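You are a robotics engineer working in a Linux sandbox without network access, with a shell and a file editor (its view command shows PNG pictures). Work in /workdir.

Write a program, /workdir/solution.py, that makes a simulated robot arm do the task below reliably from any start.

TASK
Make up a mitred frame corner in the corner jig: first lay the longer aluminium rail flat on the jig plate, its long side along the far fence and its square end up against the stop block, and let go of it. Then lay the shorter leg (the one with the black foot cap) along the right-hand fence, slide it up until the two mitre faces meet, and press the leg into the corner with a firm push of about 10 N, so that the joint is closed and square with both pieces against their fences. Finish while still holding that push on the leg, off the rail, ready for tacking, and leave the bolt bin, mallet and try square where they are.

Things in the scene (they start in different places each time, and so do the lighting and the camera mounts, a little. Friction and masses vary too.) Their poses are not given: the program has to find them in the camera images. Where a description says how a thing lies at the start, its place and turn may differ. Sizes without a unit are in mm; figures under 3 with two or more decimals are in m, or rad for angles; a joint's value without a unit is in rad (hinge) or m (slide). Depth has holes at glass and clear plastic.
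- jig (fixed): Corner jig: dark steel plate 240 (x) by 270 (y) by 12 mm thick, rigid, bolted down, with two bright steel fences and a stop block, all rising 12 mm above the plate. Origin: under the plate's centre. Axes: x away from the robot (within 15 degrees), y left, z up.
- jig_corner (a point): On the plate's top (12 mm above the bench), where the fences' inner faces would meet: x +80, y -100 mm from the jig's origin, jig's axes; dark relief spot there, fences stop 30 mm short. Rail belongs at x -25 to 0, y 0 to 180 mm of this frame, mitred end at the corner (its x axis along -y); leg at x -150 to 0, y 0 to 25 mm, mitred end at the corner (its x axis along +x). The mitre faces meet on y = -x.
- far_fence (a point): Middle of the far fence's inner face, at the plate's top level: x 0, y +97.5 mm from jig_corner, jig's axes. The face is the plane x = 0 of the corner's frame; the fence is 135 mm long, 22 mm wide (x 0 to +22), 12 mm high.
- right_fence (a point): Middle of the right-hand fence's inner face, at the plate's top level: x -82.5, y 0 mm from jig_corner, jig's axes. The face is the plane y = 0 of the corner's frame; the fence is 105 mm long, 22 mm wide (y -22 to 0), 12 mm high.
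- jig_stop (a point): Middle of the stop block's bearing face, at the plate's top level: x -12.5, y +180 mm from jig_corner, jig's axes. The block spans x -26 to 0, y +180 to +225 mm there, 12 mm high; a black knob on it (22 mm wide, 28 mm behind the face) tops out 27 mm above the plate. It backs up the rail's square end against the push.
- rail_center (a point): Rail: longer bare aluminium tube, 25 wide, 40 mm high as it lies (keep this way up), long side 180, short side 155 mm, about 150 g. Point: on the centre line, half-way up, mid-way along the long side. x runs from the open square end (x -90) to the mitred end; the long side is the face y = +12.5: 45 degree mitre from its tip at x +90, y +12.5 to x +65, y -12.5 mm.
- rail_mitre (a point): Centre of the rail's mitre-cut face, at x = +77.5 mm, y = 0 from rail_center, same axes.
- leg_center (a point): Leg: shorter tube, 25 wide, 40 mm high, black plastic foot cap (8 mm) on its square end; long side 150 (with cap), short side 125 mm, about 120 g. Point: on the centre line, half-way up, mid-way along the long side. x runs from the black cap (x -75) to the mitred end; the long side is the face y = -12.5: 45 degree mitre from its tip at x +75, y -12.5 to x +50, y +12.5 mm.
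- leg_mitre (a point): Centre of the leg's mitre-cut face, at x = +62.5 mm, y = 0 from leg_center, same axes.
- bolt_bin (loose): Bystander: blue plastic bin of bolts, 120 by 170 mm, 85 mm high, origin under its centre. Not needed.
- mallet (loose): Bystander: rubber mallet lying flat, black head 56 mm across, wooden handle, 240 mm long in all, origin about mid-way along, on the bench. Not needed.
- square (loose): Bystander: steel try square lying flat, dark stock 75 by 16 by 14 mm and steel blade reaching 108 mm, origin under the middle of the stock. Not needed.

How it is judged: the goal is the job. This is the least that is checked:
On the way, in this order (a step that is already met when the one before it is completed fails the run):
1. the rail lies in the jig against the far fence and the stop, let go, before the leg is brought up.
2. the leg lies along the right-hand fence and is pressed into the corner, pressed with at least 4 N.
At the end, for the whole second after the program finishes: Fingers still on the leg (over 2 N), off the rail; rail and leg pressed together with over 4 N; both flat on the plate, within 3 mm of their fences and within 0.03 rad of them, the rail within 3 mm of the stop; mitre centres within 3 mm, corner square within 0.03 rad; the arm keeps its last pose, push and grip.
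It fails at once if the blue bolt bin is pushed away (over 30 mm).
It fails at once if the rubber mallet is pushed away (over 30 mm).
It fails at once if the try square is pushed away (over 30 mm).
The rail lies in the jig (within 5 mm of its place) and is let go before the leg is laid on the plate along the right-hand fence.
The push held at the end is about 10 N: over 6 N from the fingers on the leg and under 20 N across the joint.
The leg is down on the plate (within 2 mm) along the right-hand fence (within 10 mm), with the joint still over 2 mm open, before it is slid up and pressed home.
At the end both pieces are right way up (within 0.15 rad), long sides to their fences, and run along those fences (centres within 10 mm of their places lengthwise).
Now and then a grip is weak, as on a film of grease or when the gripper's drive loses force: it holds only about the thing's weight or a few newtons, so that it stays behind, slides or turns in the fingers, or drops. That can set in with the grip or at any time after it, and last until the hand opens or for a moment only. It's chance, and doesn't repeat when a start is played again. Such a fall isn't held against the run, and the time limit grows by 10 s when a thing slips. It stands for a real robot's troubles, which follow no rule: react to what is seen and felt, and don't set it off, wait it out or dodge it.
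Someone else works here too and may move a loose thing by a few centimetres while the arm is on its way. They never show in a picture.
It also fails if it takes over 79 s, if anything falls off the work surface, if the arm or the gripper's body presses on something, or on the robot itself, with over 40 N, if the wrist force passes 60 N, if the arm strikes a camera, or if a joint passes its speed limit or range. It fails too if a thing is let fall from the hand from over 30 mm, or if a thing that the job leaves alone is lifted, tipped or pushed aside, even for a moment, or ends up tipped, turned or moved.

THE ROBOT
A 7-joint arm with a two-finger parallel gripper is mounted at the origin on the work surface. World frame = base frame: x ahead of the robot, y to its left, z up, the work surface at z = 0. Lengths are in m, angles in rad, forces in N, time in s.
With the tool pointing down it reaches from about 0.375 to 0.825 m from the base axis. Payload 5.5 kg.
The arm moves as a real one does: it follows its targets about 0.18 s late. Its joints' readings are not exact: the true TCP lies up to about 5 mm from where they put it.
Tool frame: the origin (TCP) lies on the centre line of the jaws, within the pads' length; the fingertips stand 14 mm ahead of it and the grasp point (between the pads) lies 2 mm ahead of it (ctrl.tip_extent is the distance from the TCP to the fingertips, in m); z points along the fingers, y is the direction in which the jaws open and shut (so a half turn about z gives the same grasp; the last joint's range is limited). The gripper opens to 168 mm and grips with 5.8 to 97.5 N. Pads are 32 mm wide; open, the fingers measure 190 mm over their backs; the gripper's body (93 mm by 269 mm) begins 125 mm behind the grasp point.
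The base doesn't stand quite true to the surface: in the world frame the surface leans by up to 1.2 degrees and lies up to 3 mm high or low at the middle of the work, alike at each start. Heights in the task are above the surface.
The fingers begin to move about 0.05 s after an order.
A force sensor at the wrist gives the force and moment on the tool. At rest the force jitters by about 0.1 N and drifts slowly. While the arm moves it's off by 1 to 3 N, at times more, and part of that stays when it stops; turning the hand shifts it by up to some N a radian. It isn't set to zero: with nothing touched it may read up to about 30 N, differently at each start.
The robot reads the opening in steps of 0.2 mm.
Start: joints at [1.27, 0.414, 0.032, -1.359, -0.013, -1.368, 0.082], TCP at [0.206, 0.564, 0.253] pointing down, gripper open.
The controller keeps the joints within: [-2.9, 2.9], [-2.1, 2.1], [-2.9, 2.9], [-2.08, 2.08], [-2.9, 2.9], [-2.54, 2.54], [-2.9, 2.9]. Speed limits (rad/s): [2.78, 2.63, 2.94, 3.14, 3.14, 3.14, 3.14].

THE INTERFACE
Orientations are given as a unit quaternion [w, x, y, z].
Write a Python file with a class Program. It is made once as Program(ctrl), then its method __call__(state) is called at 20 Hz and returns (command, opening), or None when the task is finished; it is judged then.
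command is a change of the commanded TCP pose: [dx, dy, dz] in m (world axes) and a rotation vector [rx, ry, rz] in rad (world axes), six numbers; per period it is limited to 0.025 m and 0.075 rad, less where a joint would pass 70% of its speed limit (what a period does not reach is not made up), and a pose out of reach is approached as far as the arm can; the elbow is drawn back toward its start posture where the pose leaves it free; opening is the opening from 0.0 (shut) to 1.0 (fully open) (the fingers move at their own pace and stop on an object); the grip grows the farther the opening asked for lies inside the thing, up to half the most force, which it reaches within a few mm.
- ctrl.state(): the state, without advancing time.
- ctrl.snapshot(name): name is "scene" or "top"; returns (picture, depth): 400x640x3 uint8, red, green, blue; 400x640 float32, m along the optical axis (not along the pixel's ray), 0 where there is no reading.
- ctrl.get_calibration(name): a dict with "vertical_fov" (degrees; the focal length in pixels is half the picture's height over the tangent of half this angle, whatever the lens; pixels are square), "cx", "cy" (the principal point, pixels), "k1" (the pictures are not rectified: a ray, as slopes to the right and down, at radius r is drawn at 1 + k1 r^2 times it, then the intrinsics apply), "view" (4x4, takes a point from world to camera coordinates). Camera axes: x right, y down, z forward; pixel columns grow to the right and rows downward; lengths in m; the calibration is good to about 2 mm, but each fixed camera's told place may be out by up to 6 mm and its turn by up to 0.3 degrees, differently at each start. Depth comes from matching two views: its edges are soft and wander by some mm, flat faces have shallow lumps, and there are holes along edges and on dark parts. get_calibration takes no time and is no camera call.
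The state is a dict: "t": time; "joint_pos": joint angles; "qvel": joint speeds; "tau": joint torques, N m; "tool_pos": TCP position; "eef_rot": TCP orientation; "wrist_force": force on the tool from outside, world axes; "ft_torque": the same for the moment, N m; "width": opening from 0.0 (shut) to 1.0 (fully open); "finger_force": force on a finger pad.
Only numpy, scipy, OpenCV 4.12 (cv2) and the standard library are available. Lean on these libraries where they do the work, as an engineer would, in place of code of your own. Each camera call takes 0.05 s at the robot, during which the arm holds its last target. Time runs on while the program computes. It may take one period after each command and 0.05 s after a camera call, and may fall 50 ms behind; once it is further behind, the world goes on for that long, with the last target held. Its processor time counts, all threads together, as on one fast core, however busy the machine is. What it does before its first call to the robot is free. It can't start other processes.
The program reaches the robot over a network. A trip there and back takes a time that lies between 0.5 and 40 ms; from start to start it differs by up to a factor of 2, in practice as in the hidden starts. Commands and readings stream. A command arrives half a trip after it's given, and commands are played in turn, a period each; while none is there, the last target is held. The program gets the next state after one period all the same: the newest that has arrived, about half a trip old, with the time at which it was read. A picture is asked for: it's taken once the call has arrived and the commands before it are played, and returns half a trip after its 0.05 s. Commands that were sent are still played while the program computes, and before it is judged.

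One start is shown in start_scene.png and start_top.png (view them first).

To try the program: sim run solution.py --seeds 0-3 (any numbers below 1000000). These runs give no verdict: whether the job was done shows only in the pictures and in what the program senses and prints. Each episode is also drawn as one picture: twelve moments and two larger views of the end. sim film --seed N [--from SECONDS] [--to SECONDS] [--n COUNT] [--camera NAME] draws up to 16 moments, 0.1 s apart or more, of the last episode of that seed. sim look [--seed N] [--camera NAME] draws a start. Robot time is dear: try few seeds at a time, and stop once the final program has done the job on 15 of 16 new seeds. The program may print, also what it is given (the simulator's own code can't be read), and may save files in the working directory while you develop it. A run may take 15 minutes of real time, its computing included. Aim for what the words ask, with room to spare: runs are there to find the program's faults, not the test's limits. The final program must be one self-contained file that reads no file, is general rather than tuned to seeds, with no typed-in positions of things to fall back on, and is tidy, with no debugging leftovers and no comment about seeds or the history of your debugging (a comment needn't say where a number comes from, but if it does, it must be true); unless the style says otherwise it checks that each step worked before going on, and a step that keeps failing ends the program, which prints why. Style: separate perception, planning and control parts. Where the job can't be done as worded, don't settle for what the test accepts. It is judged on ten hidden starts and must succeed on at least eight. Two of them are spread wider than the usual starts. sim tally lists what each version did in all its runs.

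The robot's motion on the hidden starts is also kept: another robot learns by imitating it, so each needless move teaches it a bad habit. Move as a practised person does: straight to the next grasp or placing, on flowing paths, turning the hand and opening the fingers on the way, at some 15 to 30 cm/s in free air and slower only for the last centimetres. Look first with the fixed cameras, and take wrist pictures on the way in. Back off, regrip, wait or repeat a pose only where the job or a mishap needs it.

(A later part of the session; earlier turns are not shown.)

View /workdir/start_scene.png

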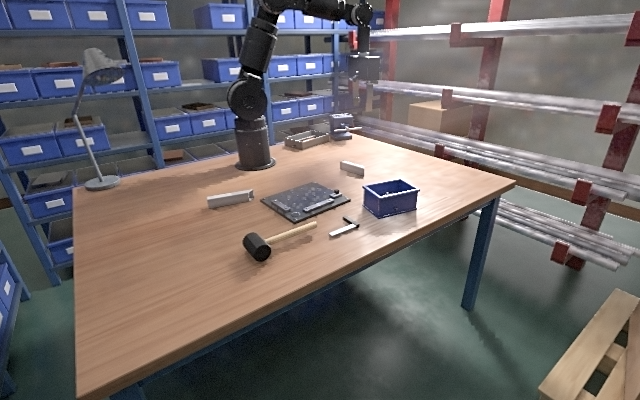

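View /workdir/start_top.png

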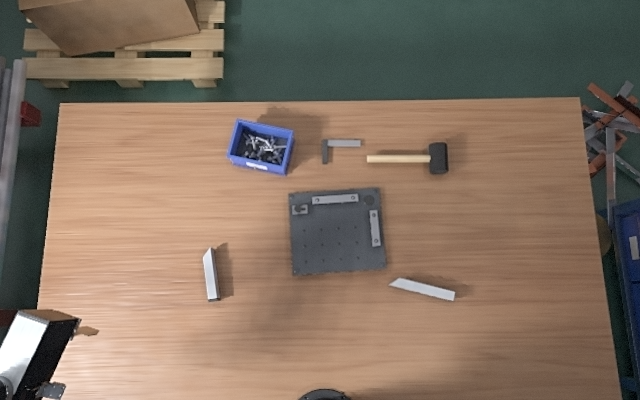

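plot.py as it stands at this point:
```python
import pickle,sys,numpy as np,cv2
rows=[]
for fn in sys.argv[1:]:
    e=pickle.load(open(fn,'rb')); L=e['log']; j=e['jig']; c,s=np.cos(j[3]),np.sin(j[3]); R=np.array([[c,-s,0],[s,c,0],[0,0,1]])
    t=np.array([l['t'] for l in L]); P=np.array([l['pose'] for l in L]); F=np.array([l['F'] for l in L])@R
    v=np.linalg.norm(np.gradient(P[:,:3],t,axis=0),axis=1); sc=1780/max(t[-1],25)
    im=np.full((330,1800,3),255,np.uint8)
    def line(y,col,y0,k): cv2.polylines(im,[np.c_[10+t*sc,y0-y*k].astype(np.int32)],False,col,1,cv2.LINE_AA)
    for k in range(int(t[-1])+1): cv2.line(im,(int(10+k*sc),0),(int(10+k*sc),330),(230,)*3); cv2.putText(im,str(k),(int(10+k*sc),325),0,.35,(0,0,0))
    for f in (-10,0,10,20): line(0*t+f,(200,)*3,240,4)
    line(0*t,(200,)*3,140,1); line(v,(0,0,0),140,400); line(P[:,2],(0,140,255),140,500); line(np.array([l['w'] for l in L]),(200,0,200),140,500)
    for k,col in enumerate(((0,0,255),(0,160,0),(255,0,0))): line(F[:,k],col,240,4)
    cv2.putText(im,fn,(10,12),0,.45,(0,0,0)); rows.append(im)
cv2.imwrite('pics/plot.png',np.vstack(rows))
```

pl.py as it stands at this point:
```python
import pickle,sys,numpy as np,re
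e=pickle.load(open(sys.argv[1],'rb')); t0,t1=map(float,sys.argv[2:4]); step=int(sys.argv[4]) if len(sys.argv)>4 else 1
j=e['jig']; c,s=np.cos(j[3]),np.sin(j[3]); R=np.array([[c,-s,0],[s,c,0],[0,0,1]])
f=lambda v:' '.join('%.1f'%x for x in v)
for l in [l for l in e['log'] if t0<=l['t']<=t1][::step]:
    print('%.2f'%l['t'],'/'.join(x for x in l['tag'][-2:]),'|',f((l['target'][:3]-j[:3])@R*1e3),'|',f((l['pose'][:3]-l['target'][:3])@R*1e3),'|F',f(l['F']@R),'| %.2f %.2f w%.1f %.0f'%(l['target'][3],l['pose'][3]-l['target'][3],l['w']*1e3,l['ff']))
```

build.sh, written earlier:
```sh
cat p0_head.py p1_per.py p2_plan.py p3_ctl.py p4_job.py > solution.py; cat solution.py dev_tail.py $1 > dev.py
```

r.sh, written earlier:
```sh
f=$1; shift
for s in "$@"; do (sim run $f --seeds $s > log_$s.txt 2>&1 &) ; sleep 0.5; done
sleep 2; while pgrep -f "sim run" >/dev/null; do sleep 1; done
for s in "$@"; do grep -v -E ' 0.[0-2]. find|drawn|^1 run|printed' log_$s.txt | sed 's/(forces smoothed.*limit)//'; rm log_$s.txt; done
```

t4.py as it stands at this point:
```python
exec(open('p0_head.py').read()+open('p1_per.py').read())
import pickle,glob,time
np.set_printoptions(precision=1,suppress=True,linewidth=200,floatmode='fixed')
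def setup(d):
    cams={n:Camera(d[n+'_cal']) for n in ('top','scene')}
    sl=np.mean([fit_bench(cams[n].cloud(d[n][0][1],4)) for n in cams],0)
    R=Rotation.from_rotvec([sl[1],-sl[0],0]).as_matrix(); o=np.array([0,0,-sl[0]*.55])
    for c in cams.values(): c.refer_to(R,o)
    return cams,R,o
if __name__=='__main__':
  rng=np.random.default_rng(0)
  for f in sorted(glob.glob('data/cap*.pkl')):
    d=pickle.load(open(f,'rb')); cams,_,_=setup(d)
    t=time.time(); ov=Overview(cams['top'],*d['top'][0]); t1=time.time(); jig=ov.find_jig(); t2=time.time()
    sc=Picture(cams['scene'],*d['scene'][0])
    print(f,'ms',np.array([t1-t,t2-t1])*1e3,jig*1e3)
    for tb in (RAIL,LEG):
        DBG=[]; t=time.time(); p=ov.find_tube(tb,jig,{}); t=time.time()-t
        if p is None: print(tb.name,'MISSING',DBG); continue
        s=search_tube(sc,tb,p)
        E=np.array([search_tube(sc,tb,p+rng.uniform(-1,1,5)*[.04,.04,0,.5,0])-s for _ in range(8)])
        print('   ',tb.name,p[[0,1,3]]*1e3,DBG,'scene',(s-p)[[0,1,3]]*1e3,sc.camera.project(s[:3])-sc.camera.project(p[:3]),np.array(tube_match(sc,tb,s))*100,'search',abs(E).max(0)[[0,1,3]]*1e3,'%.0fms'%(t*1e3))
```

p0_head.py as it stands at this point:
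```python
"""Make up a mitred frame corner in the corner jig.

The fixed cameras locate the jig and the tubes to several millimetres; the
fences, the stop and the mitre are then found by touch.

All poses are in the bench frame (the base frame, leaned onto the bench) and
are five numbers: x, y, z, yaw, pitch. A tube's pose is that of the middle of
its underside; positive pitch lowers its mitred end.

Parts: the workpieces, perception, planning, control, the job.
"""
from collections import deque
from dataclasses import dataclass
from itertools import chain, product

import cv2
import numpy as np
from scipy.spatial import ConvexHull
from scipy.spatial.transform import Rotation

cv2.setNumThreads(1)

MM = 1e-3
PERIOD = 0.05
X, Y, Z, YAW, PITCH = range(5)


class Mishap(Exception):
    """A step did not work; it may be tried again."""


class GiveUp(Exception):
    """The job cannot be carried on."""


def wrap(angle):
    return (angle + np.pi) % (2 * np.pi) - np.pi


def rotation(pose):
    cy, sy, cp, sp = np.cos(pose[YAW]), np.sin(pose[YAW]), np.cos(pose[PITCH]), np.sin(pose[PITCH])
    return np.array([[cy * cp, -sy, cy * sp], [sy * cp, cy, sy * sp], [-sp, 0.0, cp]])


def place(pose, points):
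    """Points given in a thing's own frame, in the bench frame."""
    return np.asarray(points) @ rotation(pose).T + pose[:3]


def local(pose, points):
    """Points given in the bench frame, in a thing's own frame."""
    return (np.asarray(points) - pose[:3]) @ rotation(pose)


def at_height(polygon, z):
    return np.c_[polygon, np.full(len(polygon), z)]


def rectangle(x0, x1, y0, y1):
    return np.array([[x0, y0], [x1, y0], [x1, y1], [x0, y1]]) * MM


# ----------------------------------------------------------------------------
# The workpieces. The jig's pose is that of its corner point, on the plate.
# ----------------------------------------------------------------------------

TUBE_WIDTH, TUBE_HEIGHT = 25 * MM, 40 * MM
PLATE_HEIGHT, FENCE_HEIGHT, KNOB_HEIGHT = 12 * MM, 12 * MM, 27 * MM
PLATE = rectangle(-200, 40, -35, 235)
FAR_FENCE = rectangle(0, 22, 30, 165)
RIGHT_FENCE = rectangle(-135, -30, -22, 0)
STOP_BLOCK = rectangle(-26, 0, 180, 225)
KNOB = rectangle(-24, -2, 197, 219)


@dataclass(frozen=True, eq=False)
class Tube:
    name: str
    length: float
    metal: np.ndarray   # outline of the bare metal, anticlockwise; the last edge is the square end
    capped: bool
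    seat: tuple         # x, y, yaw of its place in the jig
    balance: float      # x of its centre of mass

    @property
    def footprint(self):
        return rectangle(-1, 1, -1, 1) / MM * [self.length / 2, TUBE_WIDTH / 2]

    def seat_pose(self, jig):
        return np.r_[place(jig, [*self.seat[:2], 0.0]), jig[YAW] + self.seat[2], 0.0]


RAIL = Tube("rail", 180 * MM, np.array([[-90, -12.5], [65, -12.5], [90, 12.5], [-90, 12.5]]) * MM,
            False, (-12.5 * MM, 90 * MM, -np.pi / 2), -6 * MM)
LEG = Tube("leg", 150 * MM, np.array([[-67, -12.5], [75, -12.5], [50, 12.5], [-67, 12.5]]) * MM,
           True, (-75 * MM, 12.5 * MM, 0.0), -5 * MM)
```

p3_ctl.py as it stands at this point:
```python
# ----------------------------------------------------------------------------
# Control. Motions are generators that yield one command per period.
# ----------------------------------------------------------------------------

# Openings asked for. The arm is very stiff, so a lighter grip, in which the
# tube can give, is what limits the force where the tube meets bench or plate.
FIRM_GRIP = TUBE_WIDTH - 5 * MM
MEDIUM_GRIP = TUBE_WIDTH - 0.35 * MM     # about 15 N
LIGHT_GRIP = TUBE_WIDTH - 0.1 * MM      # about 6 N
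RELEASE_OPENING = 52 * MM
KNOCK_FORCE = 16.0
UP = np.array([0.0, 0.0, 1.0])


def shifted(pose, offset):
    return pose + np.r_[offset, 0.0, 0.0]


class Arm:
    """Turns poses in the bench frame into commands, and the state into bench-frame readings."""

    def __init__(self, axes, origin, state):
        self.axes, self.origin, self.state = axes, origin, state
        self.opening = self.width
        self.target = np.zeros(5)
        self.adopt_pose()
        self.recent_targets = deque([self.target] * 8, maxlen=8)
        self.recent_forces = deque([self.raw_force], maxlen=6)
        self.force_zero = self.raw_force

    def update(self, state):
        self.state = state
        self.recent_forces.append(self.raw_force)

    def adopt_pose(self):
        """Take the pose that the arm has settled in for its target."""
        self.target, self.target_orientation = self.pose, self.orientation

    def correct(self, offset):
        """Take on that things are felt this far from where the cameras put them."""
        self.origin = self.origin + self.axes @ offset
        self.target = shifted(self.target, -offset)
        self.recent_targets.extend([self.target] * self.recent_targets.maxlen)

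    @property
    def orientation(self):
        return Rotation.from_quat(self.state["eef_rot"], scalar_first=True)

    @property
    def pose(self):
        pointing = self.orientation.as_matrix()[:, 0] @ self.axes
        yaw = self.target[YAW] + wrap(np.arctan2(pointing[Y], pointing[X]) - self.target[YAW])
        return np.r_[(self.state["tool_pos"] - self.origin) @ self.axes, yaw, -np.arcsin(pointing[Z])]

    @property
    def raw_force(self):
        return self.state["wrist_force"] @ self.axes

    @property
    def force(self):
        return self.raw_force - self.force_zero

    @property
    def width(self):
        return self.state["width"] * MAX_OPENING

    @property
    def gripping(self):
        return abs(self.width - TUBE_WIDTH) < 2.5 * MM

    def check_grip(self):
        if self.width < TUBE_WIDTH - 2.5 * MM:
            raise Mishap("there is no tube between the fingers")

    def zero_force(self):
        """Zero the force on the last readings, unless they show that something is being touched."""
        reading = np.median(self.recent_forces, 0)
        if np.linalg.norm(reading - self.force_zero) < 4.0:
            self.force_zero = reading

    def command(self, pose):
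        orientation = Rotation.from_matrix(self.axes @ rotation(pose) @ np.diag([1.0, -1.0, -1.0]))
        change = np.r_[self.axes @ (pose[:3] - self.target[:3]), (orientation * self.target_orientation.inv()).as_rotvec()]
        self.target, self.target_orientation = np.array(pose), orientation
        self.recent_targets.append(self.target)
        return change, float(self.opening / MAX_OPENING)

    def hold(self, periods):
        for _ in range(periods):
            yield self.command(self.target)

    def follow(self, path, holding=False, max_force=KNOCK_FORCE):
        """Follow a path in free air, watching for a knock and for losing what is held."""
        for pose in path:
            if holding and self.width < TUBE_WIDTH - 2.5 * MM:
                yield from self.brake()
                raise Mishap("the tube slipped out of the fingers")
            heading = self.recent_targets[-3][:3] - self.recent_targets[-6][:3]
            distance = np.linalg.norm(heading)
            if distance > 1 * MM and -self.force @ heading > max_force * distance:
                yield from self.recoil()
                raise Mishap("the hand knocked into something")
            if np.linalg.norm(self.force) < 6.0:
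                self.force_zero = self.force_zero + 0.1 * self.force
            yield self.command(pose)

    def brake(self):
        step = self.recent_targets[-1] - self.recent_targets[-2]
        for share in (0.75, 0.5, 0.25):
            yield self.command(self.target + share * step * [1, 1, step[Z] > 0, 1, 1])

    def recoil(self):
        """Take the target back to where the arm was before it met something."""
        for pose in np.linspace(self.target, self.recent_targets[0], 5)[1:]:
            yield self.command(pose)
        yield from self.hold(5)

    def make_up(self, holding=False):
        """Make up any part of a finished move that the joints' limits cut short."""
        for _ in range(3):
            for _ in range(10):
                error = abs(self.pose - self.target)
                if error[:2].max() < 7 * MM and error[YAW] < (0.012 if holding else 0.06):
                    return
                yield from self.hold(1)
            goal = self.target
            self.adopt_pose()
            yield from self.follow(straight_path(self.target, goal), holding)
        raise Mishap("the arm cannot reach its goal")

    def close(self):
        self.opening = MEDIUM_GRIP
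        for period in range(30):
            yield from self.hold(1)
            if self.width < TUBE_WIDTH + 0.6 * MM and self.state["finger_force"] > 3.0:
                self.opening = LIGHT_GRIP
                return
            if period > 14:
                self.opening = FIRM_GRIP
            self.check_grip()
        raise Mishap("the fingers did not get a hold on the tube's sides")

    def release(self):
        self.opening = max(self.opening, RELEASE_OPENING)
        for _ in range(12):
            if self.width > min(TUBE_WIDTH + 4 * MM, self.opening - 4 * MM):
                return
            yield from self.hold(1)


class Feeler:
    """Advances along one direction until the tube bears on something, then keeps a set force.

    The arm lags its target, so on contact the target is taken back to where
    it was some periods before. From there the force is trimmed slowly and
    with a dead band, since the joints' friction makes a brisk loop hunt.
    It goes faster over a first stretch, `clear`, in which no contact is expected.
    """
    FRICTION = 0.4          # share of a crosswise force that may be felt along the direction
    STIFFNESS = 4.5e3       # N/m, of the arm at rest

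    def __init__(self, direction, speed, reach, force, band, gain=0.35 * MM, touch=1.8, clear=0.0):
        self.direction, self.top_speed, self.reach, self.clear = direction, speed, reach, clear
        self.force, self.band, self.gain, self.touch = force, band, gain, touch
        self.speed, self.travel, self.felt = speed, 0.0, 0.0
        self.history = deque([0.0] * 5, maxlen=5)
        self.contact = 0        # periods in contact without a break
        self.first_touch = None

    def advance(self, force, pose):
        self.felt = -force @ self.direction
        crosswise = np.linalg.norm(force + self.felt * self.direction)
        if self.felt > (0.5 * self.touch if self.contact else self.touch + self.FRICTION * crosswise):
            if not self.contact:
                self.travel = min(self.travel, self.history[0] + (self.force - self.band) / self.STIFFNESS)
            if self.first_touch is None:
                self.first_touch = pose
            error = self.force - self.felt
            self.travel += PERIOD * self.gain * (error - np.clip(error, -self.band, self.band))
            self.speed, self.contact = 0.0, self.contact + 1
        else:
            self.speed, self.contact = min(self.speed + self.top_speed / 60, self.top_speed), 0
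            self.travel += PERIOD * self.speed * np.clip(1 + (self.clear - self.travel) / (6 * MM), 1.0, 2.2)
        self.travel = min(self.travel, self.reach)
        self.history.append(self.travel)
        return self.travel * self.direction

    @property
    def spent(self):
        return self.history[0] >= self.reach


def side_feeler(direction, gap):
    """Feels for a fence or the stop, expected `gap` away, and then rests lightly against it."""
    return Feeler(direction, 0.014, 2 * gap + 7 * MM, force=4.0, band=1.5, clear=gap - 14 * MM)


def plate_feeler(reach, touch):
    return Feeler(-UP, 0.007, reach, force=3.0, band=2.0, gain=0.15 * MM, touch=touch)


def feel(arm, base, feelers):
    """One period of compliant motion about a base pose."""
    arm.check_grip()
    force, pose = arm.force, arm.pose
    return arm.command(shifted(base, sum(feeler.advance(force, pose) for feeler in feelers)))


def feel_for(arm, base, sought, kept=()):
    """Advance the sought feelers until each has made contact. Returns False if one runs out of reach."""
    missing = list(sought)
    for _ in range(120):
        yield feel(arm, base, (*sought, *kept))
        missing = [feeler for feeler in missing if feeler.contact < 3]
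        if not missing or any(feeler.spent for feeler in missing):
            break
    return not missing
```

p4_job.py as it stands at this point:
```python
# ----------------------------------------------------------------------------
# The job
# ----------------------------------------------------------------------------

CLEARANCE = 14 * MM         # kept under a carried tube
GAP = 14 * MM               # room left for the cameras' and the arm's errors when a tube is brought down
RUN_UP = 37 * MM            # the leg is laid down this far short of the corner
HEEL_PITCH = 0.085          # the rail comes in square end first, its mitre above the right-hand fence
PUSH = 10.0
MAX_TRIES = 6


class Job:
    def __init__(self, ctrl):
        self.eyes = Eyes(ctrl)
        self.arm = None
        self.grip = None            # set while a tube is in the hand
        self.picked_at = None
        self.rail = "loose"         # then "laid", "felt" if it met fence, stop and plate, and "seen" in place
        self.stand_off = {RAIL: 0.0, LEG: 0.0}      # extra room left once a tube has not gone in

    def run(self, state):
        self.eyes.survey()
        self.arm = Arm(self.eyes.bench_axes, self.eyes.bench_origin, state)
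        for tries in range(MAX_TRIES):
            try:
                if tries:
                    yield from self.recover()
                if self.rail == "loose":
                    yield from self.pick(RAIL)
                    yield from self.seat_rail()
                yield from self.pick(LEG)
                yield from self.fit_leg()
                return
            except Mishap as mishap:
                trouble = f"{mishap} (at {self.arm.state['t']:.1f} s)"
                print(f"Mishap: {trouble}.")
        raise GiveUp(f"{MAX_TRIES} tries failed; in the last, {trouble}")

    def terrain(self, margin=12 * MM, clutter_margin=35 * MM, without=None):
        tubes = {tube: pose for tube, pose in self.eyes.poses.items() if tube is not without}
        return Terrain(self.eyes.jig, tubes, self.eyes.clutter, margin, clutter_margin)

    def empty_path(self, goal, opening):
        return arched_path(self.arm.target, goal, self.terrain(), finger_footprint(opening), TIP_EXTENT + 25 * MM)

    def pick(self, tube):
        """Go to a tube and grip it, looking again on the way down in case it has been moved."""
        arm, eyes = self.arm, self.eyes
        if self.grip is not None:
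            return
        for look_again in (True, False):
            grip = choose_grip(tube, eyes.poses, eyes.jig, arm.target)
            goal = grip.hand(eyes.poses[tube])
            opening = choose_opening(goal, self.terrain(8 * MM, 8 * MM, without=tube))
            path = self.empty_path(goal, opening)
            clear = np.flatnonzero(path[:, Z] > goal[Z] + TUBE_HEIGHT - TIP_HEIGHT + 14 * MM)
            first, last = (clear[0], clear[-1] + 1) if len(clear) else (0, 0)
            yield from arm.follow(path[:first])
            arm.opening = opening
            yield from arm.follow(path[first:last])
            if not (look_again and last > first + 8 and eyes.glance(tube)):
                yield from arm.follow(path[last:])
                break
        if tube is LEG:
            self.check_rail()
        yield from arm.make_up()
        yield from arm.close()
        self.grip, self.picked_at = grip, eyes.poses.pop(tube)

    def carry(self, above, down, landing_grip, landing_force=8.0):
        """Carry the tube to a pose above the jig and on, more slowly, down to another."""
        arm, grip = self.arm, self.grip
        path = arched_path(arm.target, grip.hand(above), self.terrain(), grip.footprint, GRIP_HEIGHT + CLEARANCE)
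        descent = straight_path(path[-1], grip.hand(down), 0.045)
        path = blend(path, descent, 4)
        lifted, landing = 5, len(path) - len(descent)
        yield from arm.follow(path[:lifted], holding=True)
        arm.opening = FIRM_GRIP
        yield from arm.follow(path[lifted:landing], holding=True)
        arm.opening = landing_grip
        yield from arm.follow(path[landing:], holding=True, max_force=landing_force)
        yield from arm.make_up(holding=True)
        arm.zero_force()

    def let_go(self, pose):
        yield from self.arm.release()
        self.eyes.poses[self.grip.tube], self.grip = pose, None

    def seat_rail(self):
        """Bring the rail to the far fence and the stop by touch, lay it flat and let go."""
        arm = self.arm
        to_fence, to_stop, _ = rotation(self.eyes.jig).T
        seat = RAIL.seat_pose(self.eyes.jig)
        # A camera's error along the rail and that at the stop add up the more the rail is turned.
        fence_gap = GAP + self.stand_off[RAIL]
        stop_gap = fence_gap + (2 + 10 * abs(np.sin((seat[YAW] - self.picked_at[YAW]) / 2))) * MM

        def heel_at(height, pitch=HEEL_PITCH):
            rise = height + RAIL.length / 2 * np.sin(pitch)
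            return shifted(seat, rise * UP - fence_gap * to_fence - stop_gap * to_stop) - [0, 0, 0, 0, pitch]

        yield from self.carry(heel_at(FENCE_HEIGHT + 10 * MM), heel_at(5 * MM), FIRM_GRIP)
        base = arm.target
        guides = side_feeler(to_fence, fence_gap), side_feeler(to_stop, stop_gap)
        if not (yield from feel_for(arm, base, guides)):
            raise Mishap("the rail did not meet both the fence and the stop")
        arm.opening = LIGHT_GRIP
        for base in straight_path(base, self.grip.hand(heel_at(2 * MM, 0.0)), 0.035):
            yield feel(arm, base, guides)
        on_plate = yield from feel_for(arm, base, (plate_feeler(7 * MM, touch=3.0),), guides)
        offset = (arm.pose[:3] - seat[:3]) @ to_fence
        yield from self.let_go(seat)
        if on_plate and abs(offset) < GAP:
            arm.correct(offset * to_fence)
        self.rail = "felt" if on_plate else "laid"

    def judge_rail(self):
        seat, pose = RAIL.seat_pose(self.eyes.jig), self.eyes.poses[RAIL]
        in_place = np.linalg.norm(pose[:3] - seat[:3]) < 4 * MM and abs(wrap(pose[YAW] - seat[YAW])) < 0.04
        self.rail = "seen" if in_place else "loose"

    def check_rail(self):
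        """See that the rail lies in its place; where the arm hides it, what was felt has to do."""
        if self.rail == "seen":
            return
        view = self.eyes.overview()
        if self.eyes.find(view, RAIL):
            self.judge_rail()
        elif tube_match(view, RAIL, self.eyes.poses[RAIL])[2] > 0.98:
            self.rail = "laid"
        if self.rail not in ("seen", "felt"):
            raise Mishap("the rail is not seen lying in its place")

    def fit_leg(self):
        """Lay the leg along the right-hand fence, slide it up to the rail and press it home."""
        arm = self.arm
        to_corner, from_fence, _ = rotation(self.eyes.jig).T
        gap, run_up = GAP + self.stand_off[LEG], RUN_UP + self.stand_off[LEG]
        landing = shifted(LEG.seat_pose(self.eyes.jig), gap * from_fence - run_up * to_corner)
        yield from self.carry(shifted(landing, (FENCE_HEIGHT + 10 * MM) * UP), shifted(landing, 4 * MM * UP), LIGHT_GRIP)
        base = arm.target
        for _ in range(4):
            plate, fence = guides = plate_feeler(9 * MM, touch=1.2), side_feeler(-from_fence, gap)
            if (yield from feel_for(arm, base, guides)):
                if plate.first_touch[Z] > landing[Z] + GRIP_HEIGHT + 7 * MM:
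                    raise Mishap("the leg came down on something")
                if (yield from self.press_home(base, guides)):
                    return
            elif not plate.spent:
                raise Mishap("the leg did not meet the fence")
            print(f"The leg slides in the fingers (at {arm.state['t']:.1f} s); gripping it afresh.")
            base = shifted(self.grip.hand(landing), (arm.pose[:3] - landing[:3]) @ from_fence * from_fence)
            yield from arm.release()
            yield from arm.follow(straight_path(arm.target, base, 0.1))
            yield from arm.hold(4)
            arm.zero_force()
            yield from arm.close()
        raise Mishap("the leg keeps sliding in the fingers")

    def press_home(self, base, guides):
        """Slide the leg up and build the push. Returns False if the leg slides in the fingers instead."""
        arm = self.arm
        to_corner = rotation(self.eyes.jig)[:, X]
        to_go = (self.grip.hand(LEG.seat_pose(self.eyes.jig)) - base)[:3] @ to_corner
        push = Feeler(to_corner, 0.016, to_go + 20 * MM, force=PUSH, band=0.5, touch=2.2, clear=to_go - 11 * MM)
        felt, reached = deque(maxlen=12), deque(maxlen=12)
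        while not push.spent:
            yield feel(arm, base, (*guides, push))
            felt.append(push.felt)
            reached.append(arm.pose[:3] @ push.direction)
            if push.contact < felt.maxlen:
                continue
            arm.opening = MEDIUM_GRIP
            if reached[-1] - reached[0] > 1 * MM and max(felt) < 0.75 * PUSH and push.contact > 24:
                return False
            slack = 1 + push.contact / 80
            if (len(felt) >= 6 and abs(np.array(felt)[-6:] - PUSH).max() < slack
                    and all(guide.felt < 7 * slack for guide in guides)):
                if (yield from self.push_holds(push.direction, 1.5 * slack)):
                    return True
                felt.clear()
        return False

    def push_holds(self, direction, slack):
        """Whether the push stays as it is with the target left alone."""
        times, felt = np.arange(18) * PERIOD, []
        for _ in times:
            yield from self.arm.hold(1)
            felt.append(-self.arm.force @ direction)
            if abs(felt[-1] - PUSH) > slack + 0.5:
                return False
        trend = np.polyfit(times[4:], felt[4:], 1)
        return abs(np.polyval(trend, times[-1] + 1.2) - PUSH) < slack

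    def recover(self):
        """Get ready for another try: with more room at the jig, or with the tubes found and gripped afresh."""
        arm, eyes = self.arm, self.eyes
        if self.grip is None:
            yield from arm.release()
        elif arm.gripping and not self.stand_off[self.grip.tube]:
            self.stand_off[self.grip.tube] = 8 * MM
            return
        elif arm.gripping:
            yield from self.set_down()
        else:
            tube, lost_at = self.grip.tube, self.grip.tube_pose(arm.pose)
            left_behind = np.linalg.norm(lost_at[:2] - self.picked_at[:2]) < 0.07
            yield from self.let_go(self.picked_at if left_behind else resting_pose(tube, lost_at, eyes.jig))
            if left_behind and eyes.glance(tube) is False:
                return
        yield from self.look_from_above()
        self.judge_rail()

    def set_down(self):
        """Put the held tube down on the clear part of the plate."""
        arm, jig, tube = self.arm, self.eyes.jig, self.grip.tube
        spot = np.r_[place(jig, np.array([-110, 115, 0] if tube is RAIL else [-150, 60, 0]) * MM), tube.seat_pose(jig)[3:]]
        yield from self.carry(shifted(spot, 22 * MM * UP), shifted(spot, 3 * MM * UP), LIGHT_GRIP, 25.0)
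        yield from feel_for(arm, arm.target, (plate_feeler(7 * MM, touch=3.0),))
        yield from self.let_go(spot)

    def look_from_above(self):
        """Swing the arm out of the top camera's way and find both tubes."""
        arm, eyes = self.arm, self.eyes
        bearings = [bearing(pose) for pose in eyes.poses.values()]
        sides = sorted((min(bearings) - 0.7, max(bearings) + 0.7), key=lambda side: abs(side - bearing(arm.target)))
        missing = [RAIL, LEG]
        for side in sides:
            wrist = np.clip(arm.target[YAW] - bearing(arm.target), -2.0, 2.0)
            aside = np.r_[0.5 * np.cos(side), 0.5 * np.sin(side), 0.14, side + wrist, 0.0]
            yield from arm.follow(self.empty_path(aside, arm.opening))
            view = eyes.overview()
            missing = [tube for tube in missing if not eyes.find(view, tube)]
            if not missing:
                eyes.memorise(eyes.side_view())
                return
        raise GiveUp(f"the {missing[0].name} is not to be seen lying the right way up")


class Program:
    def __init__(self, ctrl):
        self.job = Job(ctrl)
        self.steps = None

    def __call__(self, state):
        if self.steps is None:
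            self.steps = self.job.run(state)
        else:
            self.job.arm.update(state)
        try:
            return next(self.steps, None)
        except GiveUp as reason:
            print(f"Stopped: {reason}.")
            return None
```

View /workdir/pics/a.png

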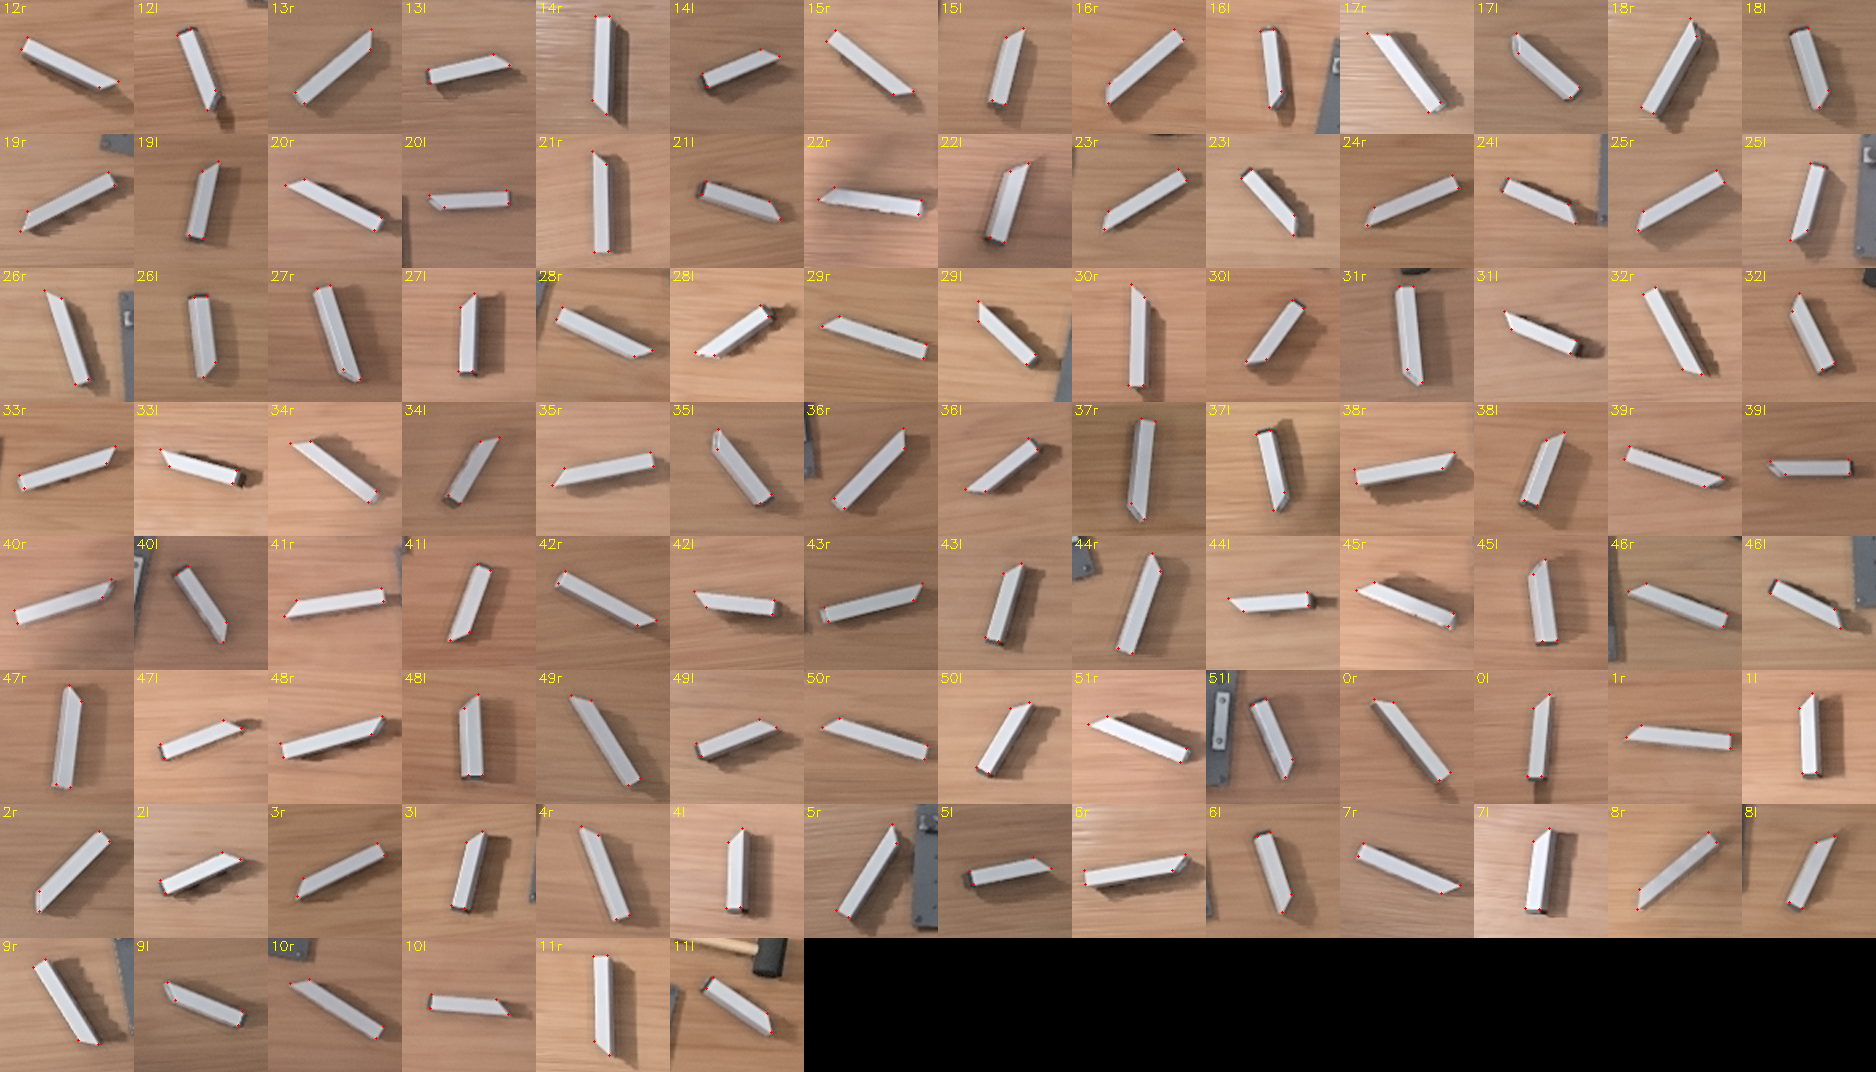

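```bash
cd /workdir; python3 plot.py data/run_*; python3 pl.py data/run_2153499_32525.pkl 20.5 27.5 2
```

View /workdir/pics/plot.png

```text
20.54 carry:967/follow:773 | -153.1 -14.9 82.4 | -41.3 -48.6 3.8 |F 0.2 0.1 0.4 | 0.02 -0.06 w24.9 49
20.64 carry:967/follow:773 | -136.0 4.7 82.2 | -40.3 -47.4 4.1 |F 0.6 -0.4 0.5 | 0.05 -0.06 w24.9 49
20.74 carry:967/follow:773 | -123.6 19.0 78.9 | -34.8 -41.0 7.5 |F -0.4 0.8 0.3 | 0.07 -0.05 w24.9 49
20.84 carry:967/follow:773 | -118.0 25.4 70.2 | -22.9 -27.6 15.3 |F 1.0 0.1 -0.1 | 0.07 -0.03 w24.9 49
20.94 carry:969/follow:773 | -117.0 26.5 61.4 | -9.9 -12.6 20.1 |F 1.7 1.3 1.0 | 0.07 -0.01 w24.9 49
21.04 carry:969/follow:773 | -117.0 26.5 57.1 | -5.4 -3.2 16.3 |F -0.2 0.6 -0.6 | 0.07 -0.00 w25.1 16
21.14 carry:969/follow:773 | -117.0 26.5 53.9 | -2.3 -0.7 10.9 |F -0.0 0.1 -0.8 | 0.07 -0.00 w25.1 7
21.24 carry:969/follow:773 | -117.0 26.5 50.0 | 0.3 -0.2 9.9 |F -0.2 -0.4 -0.1 | 0.07 -0.00 w25.1 7
21.34 carry:969/follow:773 | -117.0 26.5 46.0 | 1.0 0.3 10.4 |F -0.3 -0.5 0.2 | 0.07 0.00 w25.1 7
21.44 carry:969/follow:773 | -117.0 26.5 42.4 | 1.1 0.7 10.4 |F -0.4 -0.2 0.3 | 0.07 0.00 w25.1 7
21.54 carry:969/follow:773 | -117.0 26.5 40.4 | 0.8 -0.1 8.3 |F -0.5 -0.4 -0.1 | 0.07 0.00 w25.1 7
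21.64 carry:969/follow:773 | -117.0 26.5 40.0 | 0.3 -0.5 4.7 |F -0.3 -0.4 -0.2 | 0.07 -0.00 w25.1 7
21.74 fit_leg:1032/feel_for:881 | -117.0 25.1 39.3 | -0.1 1.3 2.5 |F 0.1 0.2 -0.1 | 0.07 -0.00 w25.1 7
21.84 fit_leg:1032/feel_for:881 | -117.0 23.7 38.6 | 0.1 2.8 2.1 |F 0.2 0.3 0.0 | 0.07 0.00 w25.1 7
21.94 fit_leg:1032/feel_for:881 | -117.0 22.3 37.9 | 0.2 3.7 2.3 |F 0.3 -0.1 -0.1 | 0.07 0.00 w25.1 7
22.04 fit_leg:1032/feel_for:881 | -117.0 20.9 37.2 | 0.1 4.6 2.3 |F -0.3 0.2 0.2 | 0.07 0.00 w25.1 7
22.14 fit_leg:1032/feel_for:881 | -117.0 19.5 36.5 | -0.1 5.6 2.0 |F -0.1 0.8 0.3 | 0.07 0.00 w25.1 7
22.24 fit_leg:1032/feel_for:881 | -117.0 18.1 35.8 | -0.5 5.7 1.7 |F -0.0 0.6 0.2 | 0.07 0.00 w25.1 7
22.34 fit_leg:1032/feel_for:881 | -117.0 16.7 35.1 | -1.1 5.0 1.5 |F -0.0 0.2 0.1 | 0.07 0.00 w25.1 7
22.44 fit_leg:1032/feel_for:881 | -117.0 15.3 36.0 | -1.4 4.3 -0.2 |F -0.6 3.2 12.7 | 0.07 0.00 w25.1 6
22.54 fit_leg:1032/feel_for:881 | -117.0 13.9 36.1 | -1.0 4.1 -0.3 |F -1.7 3.0 13.7 | 0.07 0.00 w25.1 6
22.64 fit_leg:1032/feel_for:881 | -117.0 12.5 36.1 | -0.8 3.9 -0.3 |F -0.1 0.6 1.7 | 0.07 0.00 w25.1 6
22.74 fit_leg:1032/feel_for:881 | -117.0 11.1 36.1 | -0.6 3.7 -0.2 |F 0.1 0.2 0.2 | 0.07 0.00 w25.1 6
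22.84 fit_leg:1032/feel_for:881 | -117.0 9.7 36.1 | 0.1 3.5 0.1 |F -0.1 -0.0 0.3 | 0.07 0.00 w25.1 6
22.94 fit_leg:1032/feel_for:881 | -117.0 11.2 36.0 | 0.6 0.8 0.3 |F -1.1 5.6 0.6 | 0.07 -0.00 w25.1 6
23.04 fit_leg:1032/feel_for:881 | -117.0 11.4 35.9 | 0.9 0.6 0.3 |F -1.3 9.5 2.5 | 0.07 -0.00 w25.1 7
23.14 fit_leg:1035/press_home:1056 | -113.5 11.5 35.8 | -2.6 0.4 0.3 |F -0.2 9.7 3.4 | 0.07 -0.00 w25.1 7
23.24 fit_leg:1035/press_home:1056 | -110.0 11.7 35.7 | -5.8 0.2 0.4 |F -3.6 11.0 2.6 | 0.07 -0.00 w25.1 8
23.34 fit_leg:1035/press_home:1056 | -106.4 12.0 35.6 | -7.6 -0.2 0.6 |F -5.5 15.4 7.3 | 0.07 -0.00 w25.1 9
23.44 fit_leg:1035/press_home:1056 | -102.9 12.5 35.7 | -8.7 -0.8 0.4 |F -8.3 22.2 14.1 | 0.07 -0.00 w25.1 11
23.54 fit_leg:1035/press_home:1056 | -99.4 13.2 35.9 | -9.7 -1.6 0.1 |F -11.6 27.8 20.0 | 0.07 -0.00 w25.1 14
23.64 fit_leg:1035/press_home:1056 | -96.0 13.8 36.1 | -9.4 -2.0 0.0 |F -7.5 18.7 12.5 | 0.07 -0.01 w25.1 9
23.74 fit_leg:1035/press_home:1056 | -93.2 14.1 36.1 | -7.9 -2.4 0.1 |F -4.7 14.6 6.5 | 0.07 -0.01 w25.1 9
23.84 fit_leg:1035/press_home:1056 | -91.2 14.4 36.1 | -6.5 -2.6 0.1 |F -4.4 13.0 5.9 | 0.07 -0.01 w25.1 9
23.94 fit_leg:1035/press_home:1056 | -89.6 14.6 36.1 | -5.1 -2.8 0.1 |F -3.4 10.7 5.0 | 0.07 -0.01 w25.1 9
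24.04 fit_leg:1035/press_home:1056 | -88.0 14.7 36.1 | -4.4 -2.9 0.1 |F -3.4 10.3 4.6 | 0.07 -0.01 w25.1 9
24.14 fit_leg:1035/press_home:1056 | -86.4 14.9 36.1 | -4.1 -3.1 0.1 |F -3.2 9.4 2.9 | 0.07 -0.01 w25.1 9
24.24 fit_leg:1035/press_home:1056 | -84.8 15.0 36.1 | -4.0 -3.2 0.1 |F -2.8 8.5 1.9 | 0.07 -0.01 w25.1 9
24.34 fit_leg:1035/press_home:1056 | -83.2 15.1 36.1 | -4.0 -3.3 0.1 |F -1.8 8.3 1.3 | 0.07 -0.01 w25.1 9
24.44 fit_leg:1035/press_home:1056 | -81.6 15.2 36.1 | -3.9 -3.3 0.2 |F -2.2 7.3 1.3 | 0.07 -0.01 w25.1 8
24.54 fit_leg:1035/press_home:1056 | -80.0 15.2 36.1 | -3.8 -3.4 0.2 |F -1.6 7.1 1.0 | 0.07 -0.01 w25.1 8
24.64 fit_leg:1035/press_home:1056 | -78.4 15.2 36.1 | -3.7 -3.4 0.3 |F -1.8 5.8 0.7 | 0.07 -0.01 w25.1 8
24.74 fit_leg:1035/press_home:1056 | -78.6 15.2 36.1 | -2.4 -3.3 0.2 |F -5.5 5.5 3.5 | 0.07 -0.01 w25.1 7
24.84 fit_leg:1035/press_home:1056 | -78.6 15.3 36.1 | -2.2 -3.2 0.0 |F -10.1 6.1 6.5 | 0.07 -0.01 w25.1 5
24.94 fit_leg:1035/press_home:1056 | -78.5 15.3 36.2 | -1.8 -3.2 -0.2 |F -9.3 6.3 8.1 | 0.07 -0.01 w25.1 6
25.04 fit_leg:1035/press_home:1056 | -78.5 15.3 36.2 | -1.8 -3.2 -0.2 |F -9.4 6.4 7.4 | 0.07 -0.01 w25.1 6
25.14 fit_leg:1035/press_home:1056 | -78.5 15.3 36.3 | -1.8 -3.3 -0.3 |F -9.4 6.4 7.1 | 0.07 -0.01 w25.1 6
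25.24 fit_leg:1035/press_home:1056 | -78.5 15.4 36.3 | -1.8 -3.3 -0.3 |F -9.3 6.2 7.3 | 0.07 -0.01 w25.1 6
25.34 push_holds:1076/hold:758 | -78.5 15.4 36.3 | -1.8 -3.3 -0.3 |F -9.2 6.2 7.3 | 0.07 -0.01 w25.1 6
25.44 push_holds:1076/hold:758 | -78.5 15.4 36.3 | -1.8 -3.3 -0.3 |F -9.6 6.4 7.5 | 0.07 -0.01 w25.1 14
25.54 push_holds:1076/hold:758 | -78.5 15.4 36.3 | -1.8 -3.3 -0.3 |F -9.7 6.3 7.7 | 0.07 -0.01 w24.9 15
25.64 push_holds:1076/hold:758 | -78.5 15.4 36.3 | -1.8 -3.3 -0.3 |F -9.6 6.2 7.6 | 0.07 -0.01 w24.9 15
25.74 push_holds:1076/hold:758 | -78.5 15.4 36.3 | -1.8 -3.3 -0.3 |F -9.4 6.2 7.7 | 0.07 -0.01 w24.9 15
25.84 push_holds:1076/hold:758 | -78.5 15.4 36.3 | -1.8 -3.3 -0.3 |F -9.5 6.4 7.6 | 0.07 -0.01 w24.9 15
25.94 push_holds:1076/hold:758 | -78.5 15.4 36.3 | -1.8 -3.3 -0.3 |F -9.6 6.3 7.4 | 0.07 -0.01 w24.9 15
26.04 push_holds:1076/hold:758 | -78.5 15.4 36.3 | -1.8 -3.3 -0.3 |F -9.6 6.3 7.8 | 0.07 -0.01 w24.9 15
26.14 push_holds:1076/hold:758 | -78.5 15.4 36.3 | -1.8 -3.3 -0.3 |F -9.4 6.3 7.8 | 0.07 -0.01 w24.9 15
26.24  | -78.5 15.4 36.3 | -1.8 -3.3 -0.3 |F -9.7 6.1 7.8 | 0.07 -0.01 w24.9 15
26.34  | -78.5 15.4 36.3 | -1.8 -3.3 -0.3 |F -9.4 6.4 6.8 | 0.07 -0.01 w24.9 15
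26.44  | -78.5 15.4 36.3 | -1.8 -3.3 -0.3 |F -8.7 5.8 2.8 | 0.07 -0.01 w24.9 15
26.54  | -78.5 15.4 36.3 | -1.8 -3.3 -0.3 |F -8.8 5.8 3.0 | 0.07 -0.01 w24.9 15
26.64  | -78.5 15.4 36.3 | -1.8 -3.3 -0.3 |F -8.7 5.9 3.2 | 0.07 -0.01 w24.9 15
26.74  | -78.5 15.4 36.3 | -1.8 -3.3 -0.3 |F -8.8 6.0 3.1 | 0.07 -0.01 w24.9 15
26.84  | -78.5 15.4 36.3 | -1.8 -3.3 -0.3 |F -8.9 6.0 3.0 | 0.07 -0.01 w24.9 15
26.94  | -78.5 15.4 36.3 | -1.8 -3.3 -0.3 |F -8.7 5.8 3.0 | 0.07 -0.01 w24.9 15
27.04  | -78.5 15.4 36.3 | -1.8 -3.3 -0.3 |F -8.7 5.9 3.0 | 0.07 -0.01 w24.9 15
27.14  | -78.5 15.4 36.3 | -1.8 -3.3 -0.3 |F -8.8 5.8 3.1 | 0.07 -0.01 w24.9 15
27.24  | -78.5 15.4 36.3 | -1.8 -3.3 -0.3 |F -8.8 5.7 3.0 | 0.07 -0.01 w24.9 15
27.34  | -78.5 15.4 36.3 | -1.8 -3.3 -0.3 |F -8.7 5.8 3.0 | 0.07 -0.01 w24.9 15
```

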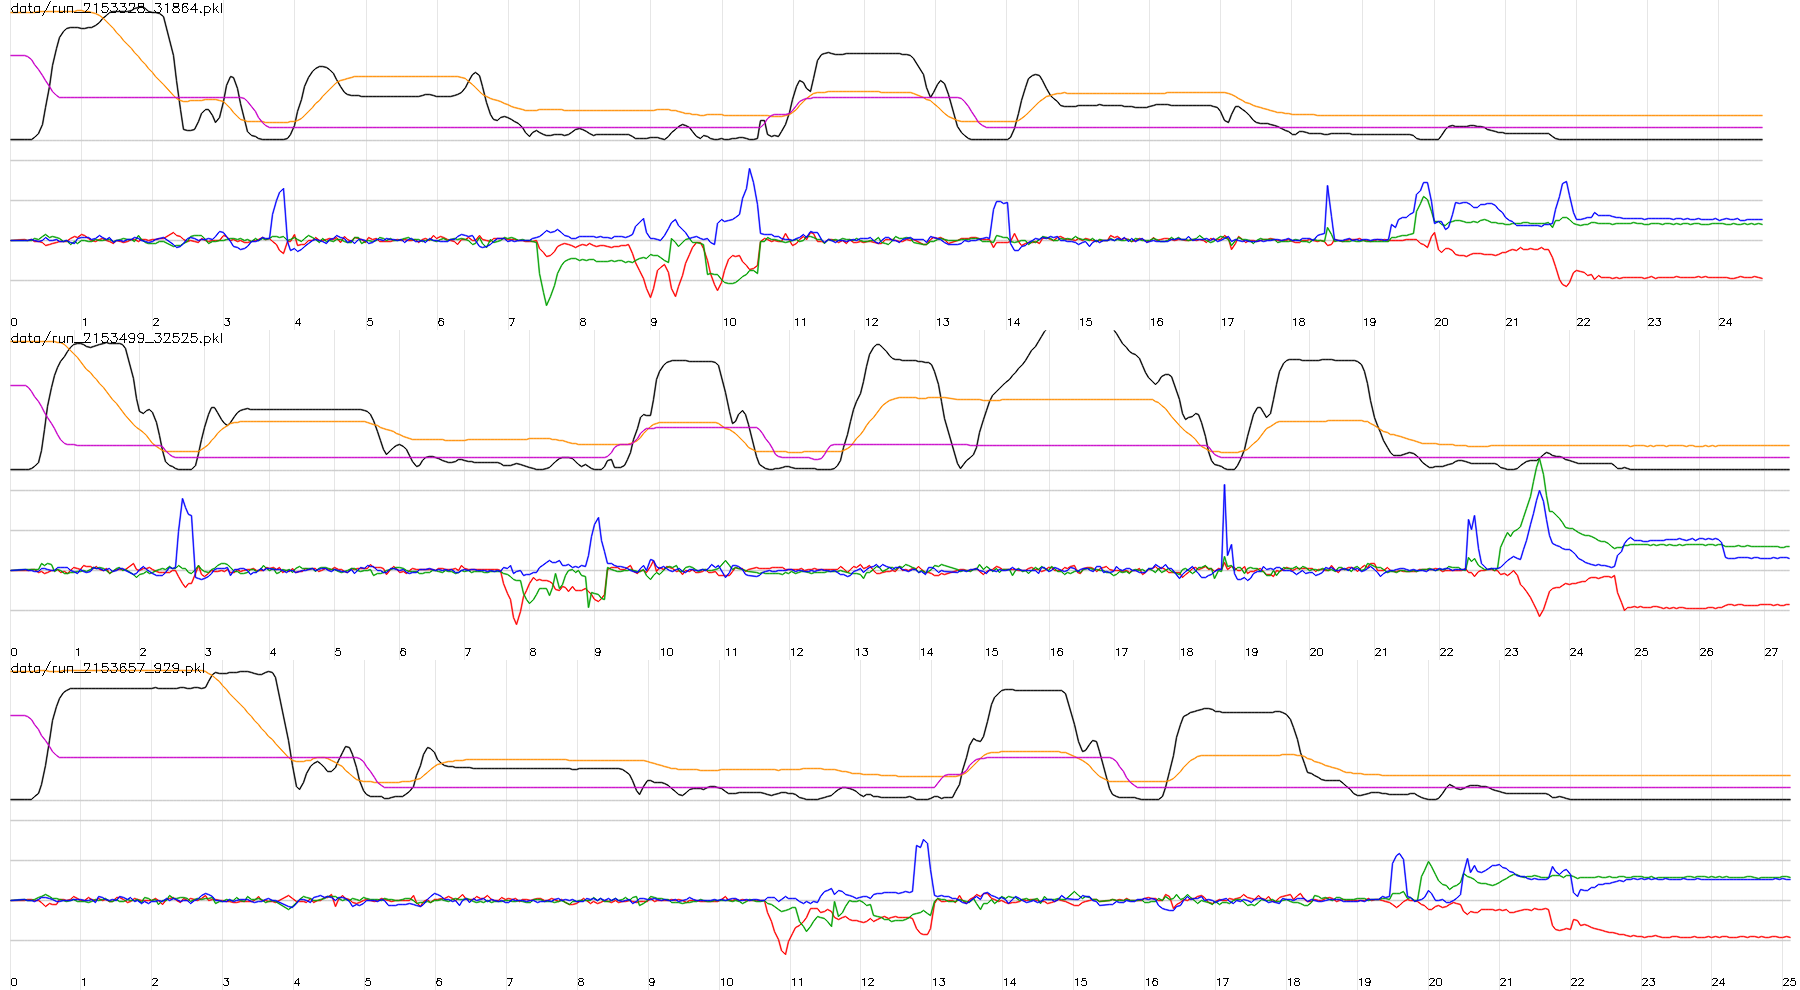

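```bash
cd /workdir; python3 - <<'E'
p=open('p0_head.py').read()
p=p.replace('''class GiveUp(''','''class Knock(Mishap):
    """The hand or the tube met something sooner than it should have."""


class GiveUp(''')
open('p0_head.py','w').write(p)
p=open('p3_ctl.py').read()
p=p.replace('raise Mishap("the hand knocked into something")','raise Knock("the hand knocked into something")')
p=p.replace('''            self.travel += PERIOD * self.speed * np.clip(1 + (self.clear - self.travel) / (6 * MM), 1.0, 2.2)
''','''            pace = np.clip(1 + (self.clear - self.travel) / (6 * MM), 1.0, 2.2)
            self.travel += PERIOD * self.speed * min(pace, self.BINDING / max(crosswise, 1.0))
''')
p=p.replace('''    STIFFNESS = 4.5e3 ''','''    BINDING = 12.0          # crosswise force above which it slows down
    STIFFNESS = 4.5e3 ''')
open('p3_ctl.py','w').write(p)
p=open('p4_job.py').read()
p=p.replace('raise Mishap("the leg came down on something")','raise Knock("the leg came down on something")')
a=p.index('        for tries in range(MAX_TRIES)'); b=p.index('    def terrain(')
p=p[:a]+'''        trouble = None
        for _ in range(MAX_TRIES):
            try:
                if trouble is not None:
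                    yield from self.recover(trouble)
                if self.rail == "loose":
                    yield from self.pick(RAIL)
                    yield from self.seat_rail()
                yield from self.pick(LEG)
                yield from self.fit_leg()
                return
            except Mishap as mishap:
                trouble = mishap
                print(f"Mishap at {self.arm.state['t']:.1f} s: {trouble}.")
        raise GiveUp(f"{MAX_TRIES} tries failed; in the last, {trouble}")

'''+p[b:]
p=p.replace("def recover(self):","def recover(self, mishap):").replace("elif arm.gripping and not self.stand_off","elif arm.gripping and isinstance(mishap, Knock) and not self.stand_off")
open('p4_job.py','w').write(p)
E
cat > f_base.py <<'E'
def _fault(s,st,r):
    tag='/'.join(s.tag()); m=s.mem.setdefault('f',{}); j=s.job
    for i,(tube,where,delay,w,dur) in enumerate(PLAN):
        f=m.setdefault(i,dict(n=0,t=None,done=False))
        if f['done']: continue
        if f['t'] is None and j.grip is not None and j.grip.tube.name==tube and all(x in tag for x in where.split()):
            f['n']+=1
            if f['n']>delay: f['t']=st['t']; print('%.2f FAULT'%st['t'],PLAN[i])
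        if f['t'] is not None:
            if st['t']-f['t']>dur or r[1]>.03/.168: f['done']=True
            else: r=(r[0],max(r[1],w*1e-3/.168))
    return r
FAULT=_fault
E
cat > rr.sh <<'E'
# usage: rr.sh seed "PLAN"
(echo "PLAN=$2"; cat f_base.py) > f_tail.py; sh build.sh f_tail.py
sim run dev.py --seeds $1 | grep -v -E ' 0.[0-2]. find|drawn|^1 run|printed' | sed 's/(forces smoothed.*limit)//'
E
mv data/run_* old/
sh rr.sh 12 "[('rail','carry',0,25.4,.6),('leg','feel_for',0,25.0,99)]"; sh rr.sh 16 "[('rail','feel_for',0,25.0,99),('leg','carry',22,25.6,.3)]"
```

```text
seed 12: ran (39.71 s, 0.11 s of it while the program computed)
  peaks : {'wrist_N': 27.9, 'joint_speed': 0.31}
    3.64 glance rail False
    4.54 FAULT ('rail', 'carry', 0, 25.4, 0.6)
    Mishap at 5.4 s: the tube slipped out of the fingers.
    7.62 find rail True [  538.2  -227.5     0.0 -2100.1     0.0] vs seat [377.7 -57.2 -12.0] -0.366
    7.62 find leg True [  375.4   380.4     0.0 -2775.6     0.0] vs seat [-254.1  273.2  -12.0] -2.612
    9.08 glance rail False
    18.07 glance leg False
    18.54 find rail True [  657.6   136.2    12.0 -1741.6     0.0] vs seat [-0.6  1.6  0.0] -0.008
    22.94 FAULT ('leg', 'feel_for', 0, 25.0, 99)
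    The leg slides in the fingers (at 27.5 s); gripping it afresh.
    END 34.79
    38.32 find rail True [  657.0   135.2    12.0 -1752.4     0.0] vs seat [0.4 1.1 0.0] -0.018
    38.32 find leg True [ 580.4   70.9   12.0 -169.1    0.0] vs seat [-1.6  1.1  0.0] -0.006
    after end: F min [-9.8  3.2  3.7] max [-9.0  3.6  4.5] ff 0.0
    /workdir/data/run_2154681_1729.pkl
seed 16: ran (23.13 s, 0.17 s of it while the program computed)
  peaks : {'wrist_N': 14.14, 'joint_speed': 0.32}; upsets: ['rail was moved 20 mm at 3.0 s']
    3.60 glance rail True [19.7 -3.7  0.0  0.0  0.0]
    7.85 FAULT ('rail', 'feel_for', 0, 25.0, 99)
    12.78 glance leg False
    13.24 find rail True [  518.5    86.2    12.0 -1651.8     0.0] vs seat [-1.3  1.0  0.0] -0.006
    14.84 FAULT ('leg', 'carry', 22, 25.6, 0.3)
    Mishap at 15.4 s: the tube slipped out of the fingers.
    17.37 find rail True [  518.2    83.6    12.0 -1647.8     0.0] vs seat [1.4 0.9 0.0] -0.002
    17.43 find leg False
    20.55 find leg False
    Stopped: the leg is not to be seen lying the right way up.
    END 20.43
    after end: F min [-0.7 -1.4 -0.2] max [0.2 0.7 0.6] ff 0.0
    /workdir/data/run_2154807_2539.pkl
```

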